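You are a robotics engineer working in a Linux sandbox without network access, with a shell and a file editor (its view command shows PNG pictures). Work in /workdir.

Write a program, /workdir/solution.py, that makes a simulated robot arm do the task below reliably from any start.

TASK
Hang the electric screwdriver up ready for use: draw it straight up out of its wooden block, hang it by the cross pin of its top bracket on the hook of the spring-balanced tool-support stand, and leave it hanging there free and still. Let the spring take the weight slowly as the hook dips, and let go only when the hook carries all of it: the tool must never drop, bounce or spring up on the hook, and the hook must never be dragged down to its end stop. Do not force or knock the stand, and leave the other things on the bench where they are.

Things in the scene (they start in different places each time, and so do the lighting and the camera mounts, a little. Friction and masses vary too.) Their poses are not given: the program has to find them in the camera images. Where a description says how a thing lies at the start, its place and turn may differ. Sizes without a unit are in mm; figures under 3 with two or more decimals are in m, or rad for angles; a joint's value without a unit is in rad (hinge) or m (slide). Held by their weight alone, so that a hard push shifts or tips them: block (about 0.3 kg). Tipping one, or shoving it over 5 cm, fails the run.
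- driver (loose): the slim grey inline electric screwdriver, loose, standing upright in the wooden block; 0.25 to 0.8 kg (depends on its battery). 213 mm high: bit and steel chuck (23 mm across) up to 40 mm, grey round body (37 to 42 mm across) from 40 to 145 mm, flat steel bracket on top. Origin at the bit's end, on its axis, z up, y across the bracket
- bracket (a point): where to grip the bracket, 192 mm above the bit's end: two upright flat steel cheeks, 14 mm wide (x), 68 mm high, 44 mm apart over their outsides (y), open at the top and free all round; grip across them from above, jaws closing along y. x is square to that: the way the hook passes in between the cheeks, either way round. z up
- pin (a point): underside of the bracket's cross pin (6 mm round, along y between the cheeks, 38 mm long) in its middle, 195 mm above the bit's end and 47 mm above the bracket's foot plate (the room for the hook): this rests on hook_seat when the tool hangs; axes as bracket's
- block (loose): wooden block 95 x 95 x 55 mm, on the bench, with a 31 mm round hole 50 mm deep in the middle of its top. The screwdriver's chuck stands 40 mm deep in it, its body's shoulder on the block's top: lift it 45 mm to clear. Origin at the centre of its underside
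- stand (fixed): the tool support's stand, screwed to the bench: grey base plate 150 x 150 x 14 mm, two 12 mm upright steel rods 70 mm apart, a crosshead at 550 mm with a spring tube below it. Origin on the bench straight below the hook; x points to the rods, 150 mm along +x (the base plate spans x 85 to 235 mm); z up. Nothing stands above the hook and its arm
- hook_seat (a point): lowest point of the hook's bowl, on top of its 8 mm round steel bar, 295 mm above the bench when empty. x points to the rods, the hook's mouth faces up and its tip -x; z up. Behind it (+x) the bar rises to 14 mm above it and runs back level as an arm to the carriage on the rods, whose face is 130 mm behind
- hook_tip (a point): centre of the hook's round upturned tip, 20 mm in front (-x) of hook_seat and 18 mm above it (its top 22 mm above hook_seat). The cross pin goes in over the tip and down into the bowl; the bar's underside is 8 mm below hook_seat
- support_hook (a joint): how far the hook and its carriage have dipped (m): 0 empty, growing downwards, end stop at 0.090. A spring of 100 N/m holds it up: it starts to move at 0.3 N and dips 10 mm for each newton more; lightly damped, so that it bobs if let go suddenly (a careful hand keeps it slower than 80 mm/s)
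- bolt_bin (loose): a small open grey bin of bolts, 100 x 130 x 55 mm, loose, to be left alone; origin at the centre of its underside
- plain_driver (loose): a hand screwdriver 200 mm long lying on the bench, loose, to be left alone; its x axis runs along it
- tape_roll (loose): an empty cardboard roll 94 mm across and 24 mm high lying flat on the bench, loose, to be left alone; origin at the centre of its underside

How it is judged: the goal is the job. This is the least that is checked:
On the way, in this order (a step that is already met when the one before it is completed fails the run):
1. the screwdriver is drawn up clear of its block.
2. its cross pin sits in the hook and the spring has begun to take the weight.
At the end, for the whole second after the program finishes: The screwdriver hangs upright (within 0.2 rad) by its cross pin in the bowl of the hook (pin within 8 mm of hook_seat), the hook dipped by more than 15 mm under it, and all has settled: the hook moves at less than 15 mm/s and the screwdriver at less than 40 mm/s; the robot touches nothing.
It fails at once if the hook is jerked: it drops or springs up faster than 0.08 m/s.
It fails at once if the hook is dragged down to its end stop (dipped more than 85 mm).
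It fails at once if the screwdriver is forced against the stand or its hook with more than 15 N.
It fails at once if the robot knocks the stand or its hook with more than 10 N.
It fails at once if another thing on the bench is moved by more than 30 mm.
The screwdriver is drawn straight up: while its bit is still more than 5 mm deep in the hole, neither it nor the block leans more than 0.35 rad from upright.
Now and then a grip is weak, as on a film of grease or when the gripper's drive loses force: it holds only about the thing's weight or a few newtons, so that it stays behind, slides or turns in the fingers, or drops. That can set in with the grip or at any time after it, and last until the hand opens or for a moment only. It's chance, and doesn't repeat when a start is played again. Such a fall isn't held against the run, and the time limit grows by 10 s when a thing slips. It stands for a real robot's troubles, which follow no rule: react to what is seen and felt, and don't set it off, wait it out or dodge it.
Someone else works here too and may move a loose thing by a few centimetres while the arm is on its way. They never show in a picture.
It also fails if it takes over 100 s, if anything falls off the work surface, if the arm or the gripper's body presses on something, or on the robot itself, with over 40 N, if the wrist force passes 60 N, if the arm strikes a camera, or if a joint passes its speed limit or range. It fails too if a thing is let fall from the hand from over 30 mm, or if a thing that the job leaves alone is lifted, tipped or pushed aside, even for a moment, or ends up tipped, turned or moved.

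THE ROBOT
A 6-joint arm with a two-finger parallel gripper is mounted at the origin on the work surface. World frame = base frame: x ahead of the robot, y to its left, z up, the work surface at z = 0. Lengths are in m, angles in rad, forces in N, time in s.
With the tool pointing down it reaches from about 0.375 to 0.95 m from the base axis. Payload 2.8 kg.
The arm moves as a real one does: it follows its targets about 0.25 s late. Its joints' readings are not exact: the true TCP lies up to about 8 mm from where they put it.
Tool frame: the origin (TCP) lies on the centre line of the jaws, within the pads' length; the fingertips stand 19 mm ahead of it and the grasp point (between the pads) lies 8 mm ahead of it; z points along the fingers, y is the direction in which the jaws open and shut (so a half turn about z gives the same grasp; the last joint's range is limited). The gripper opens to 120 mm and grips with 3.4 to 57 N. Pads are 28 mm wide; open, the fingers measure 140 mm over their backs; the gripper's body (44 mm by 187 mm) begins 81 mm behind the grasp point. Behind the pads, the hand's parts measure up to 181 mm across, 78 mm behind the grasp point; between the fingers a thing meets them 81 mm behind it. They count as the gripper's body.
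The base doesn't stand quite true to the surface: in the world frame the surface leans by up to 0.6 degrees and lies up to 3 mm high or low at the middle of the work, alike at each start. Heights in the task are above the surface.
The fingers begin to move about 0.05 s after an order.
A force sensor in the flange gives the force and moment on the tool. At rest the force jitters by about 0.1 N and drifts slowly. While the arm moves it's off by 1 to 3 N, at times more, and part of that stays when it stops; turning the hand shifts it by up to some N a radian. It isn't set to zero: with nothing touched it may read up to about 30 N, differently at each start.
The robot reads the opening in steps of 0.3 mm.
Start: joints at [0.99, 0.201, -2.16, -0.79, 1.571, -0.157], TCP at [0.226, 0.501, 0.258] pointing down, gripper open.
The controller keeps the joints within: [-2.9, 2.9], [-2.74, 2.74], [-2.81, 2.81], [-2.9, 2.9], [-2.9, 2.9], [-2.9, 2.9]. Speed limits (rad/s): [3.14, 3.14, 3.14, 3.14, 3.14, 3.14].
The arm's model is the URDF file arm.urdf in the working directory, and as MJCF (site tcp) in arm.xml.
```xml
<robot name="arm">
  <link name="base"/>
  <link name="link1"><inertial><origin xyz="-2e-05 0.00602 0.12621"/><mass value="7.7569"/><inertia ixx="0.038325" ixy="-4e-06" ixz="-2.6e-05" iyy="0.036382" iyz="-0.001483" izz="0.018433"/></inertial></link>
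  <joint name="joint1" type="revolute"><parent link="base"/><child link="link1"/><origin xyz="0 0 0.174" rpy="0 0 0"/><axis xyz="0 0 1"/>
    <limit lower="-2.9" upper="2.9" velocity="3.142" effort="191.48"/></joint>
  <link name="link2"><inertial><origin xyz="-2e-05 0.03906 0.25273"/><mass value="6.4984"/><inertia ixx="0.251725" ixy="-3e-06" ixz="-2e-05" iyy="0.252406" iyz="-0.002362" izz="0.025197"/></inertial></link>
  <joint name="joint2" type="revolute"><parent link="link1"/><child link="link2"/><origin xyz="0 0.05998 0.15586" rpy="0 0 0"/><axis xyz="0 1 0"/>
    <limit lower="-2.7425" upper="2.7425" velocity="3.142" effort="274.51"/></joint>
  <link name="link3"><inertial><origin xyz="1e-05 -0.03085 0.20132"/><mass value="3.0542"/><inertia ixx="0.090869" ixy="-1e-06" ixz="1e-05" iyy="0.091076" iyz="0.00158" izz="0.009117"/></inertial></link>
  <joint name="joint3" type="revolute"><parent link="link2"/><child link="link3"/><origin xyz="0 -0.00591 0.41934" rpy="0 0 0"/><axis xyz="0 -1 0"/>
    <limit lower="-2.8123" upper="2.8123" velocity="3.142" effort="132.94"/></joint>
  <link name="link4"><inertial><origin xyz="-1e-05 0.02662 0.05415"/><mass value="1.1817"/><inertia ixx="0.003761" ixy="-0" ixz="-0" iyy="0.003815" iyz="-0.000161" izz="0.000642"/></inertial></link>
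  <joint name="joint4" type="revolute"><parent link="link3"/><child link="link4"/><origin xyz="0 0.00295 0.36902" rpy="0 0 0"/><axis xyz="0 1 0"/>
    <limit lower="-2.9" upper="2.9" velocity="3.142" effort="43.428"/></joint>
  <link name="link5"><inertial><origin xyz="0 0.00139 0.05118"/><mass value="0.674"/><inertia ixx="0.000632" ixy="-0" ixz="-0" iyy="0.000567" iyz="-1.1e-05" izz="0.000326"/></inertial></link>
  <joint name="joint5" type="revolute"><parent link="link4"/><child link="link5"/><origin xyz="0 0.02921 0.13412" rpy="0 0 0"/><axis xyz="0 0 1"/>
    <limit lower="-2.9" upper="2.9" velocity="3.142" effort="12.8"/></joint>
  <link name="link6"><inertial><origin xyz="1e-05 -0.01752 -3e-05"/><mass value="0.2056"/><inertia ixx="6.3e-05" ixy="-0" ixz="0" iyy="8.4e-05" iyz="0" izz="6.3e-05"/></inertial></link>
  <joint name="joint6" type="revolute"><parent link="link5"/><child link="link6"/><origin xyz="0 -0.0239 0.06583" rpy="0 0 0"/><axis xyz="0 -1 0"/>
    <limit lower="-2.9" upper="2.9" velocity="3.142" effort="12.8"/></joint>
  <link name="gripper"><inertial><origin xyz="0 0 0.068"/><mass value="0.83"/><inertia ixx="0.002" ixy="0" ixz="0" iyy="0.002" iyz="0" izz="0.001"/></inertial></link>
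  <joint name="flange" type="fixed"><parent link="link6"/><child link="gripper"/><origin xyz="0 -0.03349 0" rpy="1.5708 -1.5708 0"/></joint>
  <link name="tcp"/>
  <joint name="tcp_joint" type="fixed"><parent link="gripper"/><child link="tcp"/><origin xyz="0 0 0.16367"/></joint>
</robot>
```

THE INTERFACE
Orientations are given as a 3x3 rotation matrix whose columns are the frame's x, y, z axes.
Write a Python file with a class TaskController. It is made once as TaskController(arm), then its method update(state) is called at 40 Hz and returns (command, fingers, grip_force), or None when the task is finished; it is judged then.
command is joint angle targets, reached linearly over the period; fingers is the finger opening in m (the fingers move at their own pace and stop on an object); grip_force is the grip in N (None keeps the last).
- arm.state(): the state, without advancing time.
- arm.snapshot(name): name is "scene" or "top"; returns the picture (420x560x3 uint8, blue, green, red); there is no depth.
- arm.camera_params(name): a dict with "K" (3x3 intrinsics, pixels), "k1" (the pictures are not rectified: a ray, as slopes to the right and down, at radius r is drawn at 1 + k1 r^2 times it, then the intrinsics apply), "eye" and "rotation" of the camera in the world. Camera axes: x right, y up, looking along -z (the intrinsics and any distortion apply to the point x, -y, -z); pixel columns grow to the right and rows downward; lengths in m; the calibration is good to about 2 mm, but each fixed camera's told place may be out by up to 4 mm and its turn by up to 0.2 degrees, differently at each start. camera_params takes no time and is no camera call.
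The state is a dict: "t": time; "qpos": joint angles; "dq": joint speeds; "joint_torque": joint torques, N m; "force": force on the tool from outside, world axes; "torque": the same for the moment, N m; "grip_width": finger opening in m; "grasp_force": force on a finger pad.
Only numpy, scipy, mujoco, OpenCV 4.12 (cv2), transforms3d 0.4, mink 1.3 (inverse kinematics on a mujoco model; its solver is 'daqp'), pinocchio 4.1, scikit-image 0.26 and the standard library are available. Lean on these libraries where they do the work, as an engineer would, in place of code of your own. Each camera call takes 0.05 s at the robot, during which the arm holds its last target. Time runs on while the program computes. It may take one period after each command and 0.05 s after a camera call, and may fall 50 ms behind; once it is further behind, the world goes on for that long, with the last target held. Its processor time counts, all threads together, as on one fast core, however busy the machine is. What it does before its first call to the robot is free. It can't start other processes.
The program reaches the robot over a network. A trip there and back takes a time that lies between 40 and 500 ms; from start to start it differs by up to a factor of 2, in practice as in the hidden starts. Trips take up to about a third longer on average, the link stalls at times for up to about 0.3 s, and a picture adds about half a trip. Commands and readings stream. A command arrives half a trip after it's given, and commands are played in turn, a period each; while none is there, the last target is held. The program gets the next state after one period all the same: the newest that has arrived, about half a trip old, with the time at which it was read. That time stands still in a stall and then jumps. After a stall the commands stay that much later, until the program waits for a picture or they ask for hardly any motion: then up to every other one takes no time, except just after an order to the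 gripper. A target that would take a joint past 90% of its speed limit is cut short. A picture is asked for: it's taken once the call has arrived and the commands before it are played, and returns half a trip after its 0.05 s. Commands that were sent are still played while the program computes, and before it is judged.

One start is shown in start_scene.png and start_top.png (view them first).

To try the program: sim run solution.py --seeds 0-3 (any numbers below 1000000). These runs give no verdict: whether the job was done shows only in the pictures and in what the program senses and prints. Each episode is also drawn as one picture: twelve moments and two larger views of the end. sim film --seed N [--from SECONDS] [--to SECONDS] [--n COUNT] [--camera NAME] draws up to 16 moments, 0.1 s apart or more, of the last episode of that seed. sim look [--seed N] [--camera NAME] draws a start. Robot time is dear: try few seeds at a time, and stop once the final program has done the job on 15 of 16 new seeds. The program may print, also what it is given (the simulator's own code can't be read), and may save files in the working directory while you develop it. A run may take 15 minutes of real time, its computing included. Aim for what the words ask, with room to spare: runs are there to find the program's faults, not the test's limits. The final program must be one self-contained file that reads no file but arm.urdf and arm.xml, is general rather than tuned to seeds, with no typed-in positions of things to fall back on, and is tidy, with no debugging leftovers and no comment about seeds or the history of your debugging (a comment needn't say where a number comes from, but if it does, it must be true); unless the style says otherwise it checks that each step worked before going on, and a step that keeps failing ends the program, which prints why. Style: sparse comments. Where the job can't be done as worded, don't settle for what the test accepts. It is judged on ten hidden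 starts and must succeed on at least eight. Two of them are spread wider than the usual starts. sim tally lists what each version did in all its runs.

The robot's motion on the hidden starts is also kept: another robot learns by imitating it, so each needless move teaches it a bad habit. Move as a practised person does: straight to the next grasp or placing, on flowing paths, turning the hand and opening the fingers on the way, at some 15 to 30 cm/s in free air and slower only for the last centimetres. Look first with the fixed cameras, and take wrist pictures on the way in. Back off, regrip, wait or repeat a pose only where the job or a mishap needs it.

View /workdir/start_scene.png

View /workdir/start_top.png

```bash
cd /workdir; ls -la; cat arm.xml; sim --help; sim run --help; sim look --help; sim film --help; nproc
```

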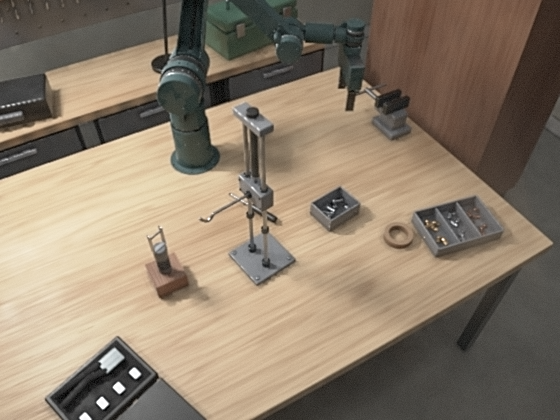

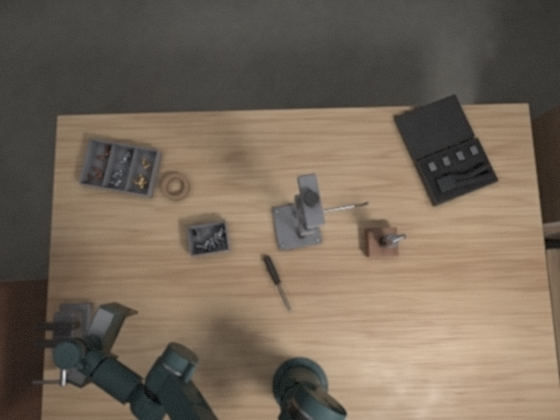

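```text
total 636
drwxr-xr-x  3 agent agent   4096 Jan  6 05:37 .
drwxr-xr-x 23 root  root    4096 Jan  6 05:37 ..
-rw-r--r--  1 agent agent   3051 Jan  1  1970 arm.urdf
-rw-r--r--  1 agent agent   2091 Jan  1  1970 arm.xml
drwxr-xr-x  2 agent agent   4096 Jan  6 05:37 pics
-rw-r--r--  1 agent agent 345837 Jan  1  1970 start_scene.png
-rw-r--r--  1 agent agent 278842 Jan  1  1970 start_top.png
<mujoco model="arm">
  <compiler angle="radian" eulerseq="XYZ"/>
  <worldbody>
    <body name="link1" pos="0 0 0.174" euler="0 0 0">
      <joint name="joint1" axis="0 0 1" range="-2.9 2.9" armature="3.19"/>
      <inertial pos="-2e-05 0.00602 0.12621" mass="7.7569" fullinertia="0.038325 0.036382 0.018433 -4e-06 -2.6e-05 -0.001483"/>
      <body name="link2" pos="0 0.05998 0.15586" euler="0 0 0">
        <joint name="joint2" axis="0 1 0" range="-2.7425 2.7425" armature="5.22"/>
        <inertial pos="-2e-05 0.03906 0.25273" mass="6.4984" fullinertia="0.251725 0.252406 0.025197 -3e-06 -2e-05 -0.002362"/>
        <body name="link3" pos="0 -0.00591 0.41934" euler="0 0 0">
          <joint name="joint3" axis="0 -1 0" range="-2.8123 2.8123" armature="1.76"/>
          <inertial pos="1e-05 -0.03085 0.20132" mass="3.0542" fullinertia="0.090869 0.091076 0.009117 -1e-06 1e-05 0.00158"/>
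          <body name="link4" pos="0 0.00295 0.36902" euler="0 0 0">
            <joint name="joint4" axis="0 1 0" range="-2.9 2.9" armature="0.224"/>
            <inertial pos="-1e-05 0.02662 0.05415" mass="1.1817" fullinertia="0.003761 0.003815 0.000642 -0 -0 -0.000161"/>
            <body name="link5" pos="0 0.02921 0.13412" euler="0 0 0">
              <joint name="joint5" axis="0 0 1" range="-2.9 2.9" armature="0.0714"/>
              <inertial pos="0 0.00139 0.05118" mass="0.674" fullinertia="0.000632 0.000567 0.000326 -0 -0 -1.1e-05"/>
              <body name="link6" pos="0 -0.0239 0.06583" euler="0 0 0">
                <joint name="joint6" axis="0 -1 0" range="-2.9 2.9" armature="0.0624"/>
                <inertial pos="1e-05 -0.01752 -3e-05" mass="0.2056" fullinertia="6.3e-05 8.4e-05 6.3e-05 -0 0 0"/>
                <body name="gripper" pos="0 -0.03349 0" euler="1.5708 -1.5708 0">
                  <inertial pos="0 0 0.068" mass="0.83" diaginertia="0.002 0.002 0.001"/>
                  <site name="tcp" pos="0 0 0.16367"/>
                </body>
              </body>
            </body>
          </body>
        </body>
      </body>
    </body>
  </worldbody>
</mujoco>usage: sim [-h] {run,look,film,tally} ...

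positional arguments:
  {run,look,film,tally}

options:
  -h, --help            show this help message and exit
usage: sim run [-h] [--seeds SEEDS] [--film] program

positional arguments:
  program

options:
  -h, --help     show this help message and exit
  --seeds SEEDS
  --film
usage: sim look [-h] [--seed SEED] [--camera CAMERA]

options:
  -h, --help       show this help message and exit
  --seed SEED
  --camera CAMERA
usage: sim film [-h] [--seed SEED] [--from START] [--to STOP] [--n N]
                [--camera CAMERA]

options:
  -h, --help       show this help message and exit
  --seed SEED
  --from START
  --to STOP
  --n N
  --camera CAMERA
4
```

```bash
cd /workdir; mkdir -p dev data; cat > dev/grab.py <<'E'
import numpy as np, pickle, time, os
class TaskController:
    def __init__(s, arm):
        d={}
        d['state']=arm.state()
        for n in ('scene','top'):
            d[n]=[]
            for i in range(2):
                d[n].append(arm.snapshot(n)); print(arm.state()['t'])
            d[n+'_p']=arm.camera_params(n)
        print(d['state'],d['scene_p'],d['top_p'])
        k=len(os.listdir('/workdir/data'))
        pickle.dump(d,open('/workdir/data/g%03d.pkl'%k,'wb'))
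    def update(s, st):
        return None
E
time sim run dev/grab.py --seeds 0-3; ls data pics; sim look --seed 5; sim tally
```

```text
seed 0: ran (2.31 s)
  peaks (forces smoothed over 0.04 s; joint_speed as a share of its limit): {'wrist_N': 0.26, 'joint_speed': 0.0}
  printed:
    0.1833
    0.4333
    0.6917
    0.9417
    {'t': 0.0, 'qpos': array([ 0.98961843,  0.20095113, -2.1669363 , -0.78567451,  1.57079411,
           -0.15741016]), 'dq': array([ 2.27900635e-04,  2.10723125e-04, -1.52545248e-03,  3.29390920e-04,
           -1.54238839e-03, -9.17603239e-06]), 'joint_torque': array([-2.12824961e-01, -4.12985781e+01,  1.51796904e+01, -3.83342475e+00,
           -1.30076625e-03,  1.60736265e-02]), 'force': array([  5.2267927 ,   9.9193002 , -16.60675166]), 'torque': array([ 0.24562899, -0.30986126, -0.10699925]), 'grasp_force': 0.0, 'grip_width': 0.120142} {'K': array([[499.03316772,   0.        , 282.50342989],
           [  0.        , 499.03316772, 215.54014436],
           [  0.        ,   0.        ,   1.        ]]), 'k1': -0.09165748083479572, 'eye': array([ 1.35425902, -0.3931531 ,  1.27330942]), 'rotation': array([[ 0.4732173 , -0.66837256,  0.57388458],
           [ 0.88094472,  0.36001901, -0.30712004],
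           [-0.00133875,  0.65089511,  0.7591665 ]])} {'K': array([[388.57707923,   0.        , 277.78376655],
           [  0.        , 388.57707923, 210.36662918],
           [  0.        ,   0.        ,   1.        ]]), 'k1': -0.004196370683328624, 'eye': array([0.4139487 , 0.03502208, 1.33680404]), 'rotation': array([[-0.00589665,  0.99344627, -0.11414789],
           [-0.99997623, -0.00545017,  0.00422313],
           [ 0.00357333,  0.11417008,  0.99345479]])}
seed 1: ran (2.86 s)
  peaks (forces smoothed over 0.04 s; joint_speed as a share of its limit): {'wrist_N': 0.26, 'joint_speed': 0.0}
  printed:
    0.275
    0.675
    1.0333
    1.45
    {'t': 0.0, 'qpos': array([ 0.98962338,  0.20095566, -2.1669432 , -0.78567944,  1.57079551,
           -0.15739707]), 'dq': array([-0.00042183,  0.00066874, -0.00138688,  0.00068133,  0.00026562,
            0.00081064]), 'joint_torque': array([-2.04119698e-01, -4.13512188e+01,  1.51995589e+01, -3.82746313e+00,
            4.30593177e-02,  3.73991405e-02]), 'force': array([ 1.44217291, -9.54661911, -4.28471082]), 'torque': array([-0.09901313,  0.04311411, -0.11821934]), 'grasp_force': 0.0, 'grip_width': 0.120142} {'K': array([[499.03316772,   0.        , 282.50342989],
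           [  0.        , 499.03316772, 215.54014436],
           [  0.        ,   0.        ,   1.        ]]), 'k1': -0.09165748083479572, 'eye': array([ 1.35596938, -0.41520471,  1.23687182]), 'rotation': array([[ 0.49426512, -0.64736681,  0.58018808],
           [ 0.86930803,  0.36626672, -0.33189191],
           [ 0.00235222,  0.66840475,  0.74379403]])} {'K': array([[388.57707923,   0.        , 277.78376655],
           [  0.        , 388.57707923, 210.36662918],
           [  0.        ,   0.        ,   1.        ]]), 'k1': -0.004196370683328624, 'eye': array([0.3990518 , 0.04487305, 1.35952639]), 'rotation': array([[-2.01112530e-02,  9.92197229e-01, -1.23045505e-01],
           [-9.99797632e-01, -2.00176179e-02,  1.99729456e-03],
           [-4.81367784e-04,  1.23060773e-01,  9.92399020e-01]])}
seed 2: ran (2.73 s)
  peaks (forces smoothed over 0.04 s; joint_speed as a share of its limit): {'wrist_N': 0.26, 'joint_speed': 0.0}
  printed:
    0.25
    0.6083
    0.9583
    1.3167
    {'t': 0.0, 'qpos': array([ 0.98963004,  0.20095583, -2.16694002, -0.78567497,  1.57079013,
           -0.1573931 ]), 'dq': array([-5.39000650e-04,  8.21208999e-05,  1.29419704e-05,  1.05942938e-03,
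           -1.89646182e-04, -7.00045531e-04]), 'joint_torque': array([-2.12680750e-01, -4.13866044e+01,  1.51781216e+01, -3.83422502e+00,
            2.34179174e-03, -2.89005265e-02]), 'force': array([ -0.39192559,  -3.56364566, -14.27548624]), 'torque': array([ 0.13460349,  0.1896231 , -0.04996738]), 'grasp_force': 0.0, 'grip_width': 0.120142} {'K': array([[499.03316772,   0.        , 282.50342989],
           [  0.        , 499.03316772, 215.54014436],
           [  0.        ,   0.        ,   1.        ]]), 'k1': -0.09165748083479572, 'eye': array([ 1.37413466, -0.38862576,  1.26093593]), 'rotation': array([[ 0.47358946, -0.66210472,  0.58080148],
           [ 0.88052952,  0.3705461 , -0.29557291],
           [-0.0195135 ,  0.65139307,  0.75848948]])} {'K': array([[388.57707923,   0.        , 277.78376655],
           [  0.        , 388.57707923, 210.36662918],
           [  0.        ,   0.        ,   1.        ]]), 'k1': -0.004196370683328624, 'eye': array([0.40874603, 0.06278928, 1.36251704]), 'rotation': array([[ 0.01501029,  0.9929239 , -0.11779988],
           [-0.99948793,  0.01822945,  0.02629757],
           [ 0.02825892,  0.11734482,  0.99268909]])}
seed 3: ran (2.35 s)
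  peaks (forces smoothed over 0.04 s; joint_speed as a share of its limit): {'wrist_N': 0.26, 'joint_speed': 0.0}
  printed:
    0.1917
    0.45
    0.7167
    0.9833
    {'t': 0.0, 'qpos': array([ 0.98962524,  0.20095494, -2.16694496, -0.78567554,  1.57080217,
           -0.15739968]), 'dq': array([-0.00069373,  0.00097256, -0.00048172,  0.00124646, -0.00094457,
           -0.0004794 ]), 'joint_torque': array([-2.46279523e-01, -4.14460558e+01,  1.51690778e+01, -3.78918796e+00,
            2.12850793e-02, -5.74061055e-03]), 'force': array([4.70940669, 0.05006179, 0.57456717]), 'torque': array([-0.00140708, -0.06283816, -0.02575859]), 'grasp_force': 0.0, 'grip_width': 0.120142} {'K': array([[499.03316772,   0.        , 282.50342989],
           [  0.        , 499.03316772, 215.54014436],
           [  0.        ,   0.        ,   1.        ]]), 'k1': -0.09165748083479572, 'eye': array([ 1.37271458, -0.40451649,  1.26209794]), 'rotation': array([[ 0.47433968, -0.66397841,  0.57804371],
           [ 0.88030136,  0.36404548, -0.30420455],
           [-0.00844895,  0.65314896,  0.75718231]])} {'K': array([[388.57707923,   0.        , 277.78376655],
           [  0.        , 388.57707923, 210.36662918],
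           [  0.        ,   0.        ,   1.        ]]), 'k1': -0.004196370683328624, 'eye': array([0.42201627, 0.04586844, 1.36379492]), 'rotation': array([[ 0.02321029,  0.99579136, -0.08866142],
           [-0.99970165,  0.02244322, -0.00963889],
           [-0.00760848,  0.08885869,  0.99601518]])}
4 run
data:
g000.pkl
g001.pkl
g002.pkl
g003.pkl

pics:
picture: /workdir/pics/look_1.png
version 1, dev/grab.py: 4 runs, on seeds 0-3; peak wrist force 0 N, highest fall 0 mm, largest shift of a thing to be left alone 0 mm
The program as it stands hasn't run.

real	0m4.250s
user	0m0.027s
sys	0m0.004s
```

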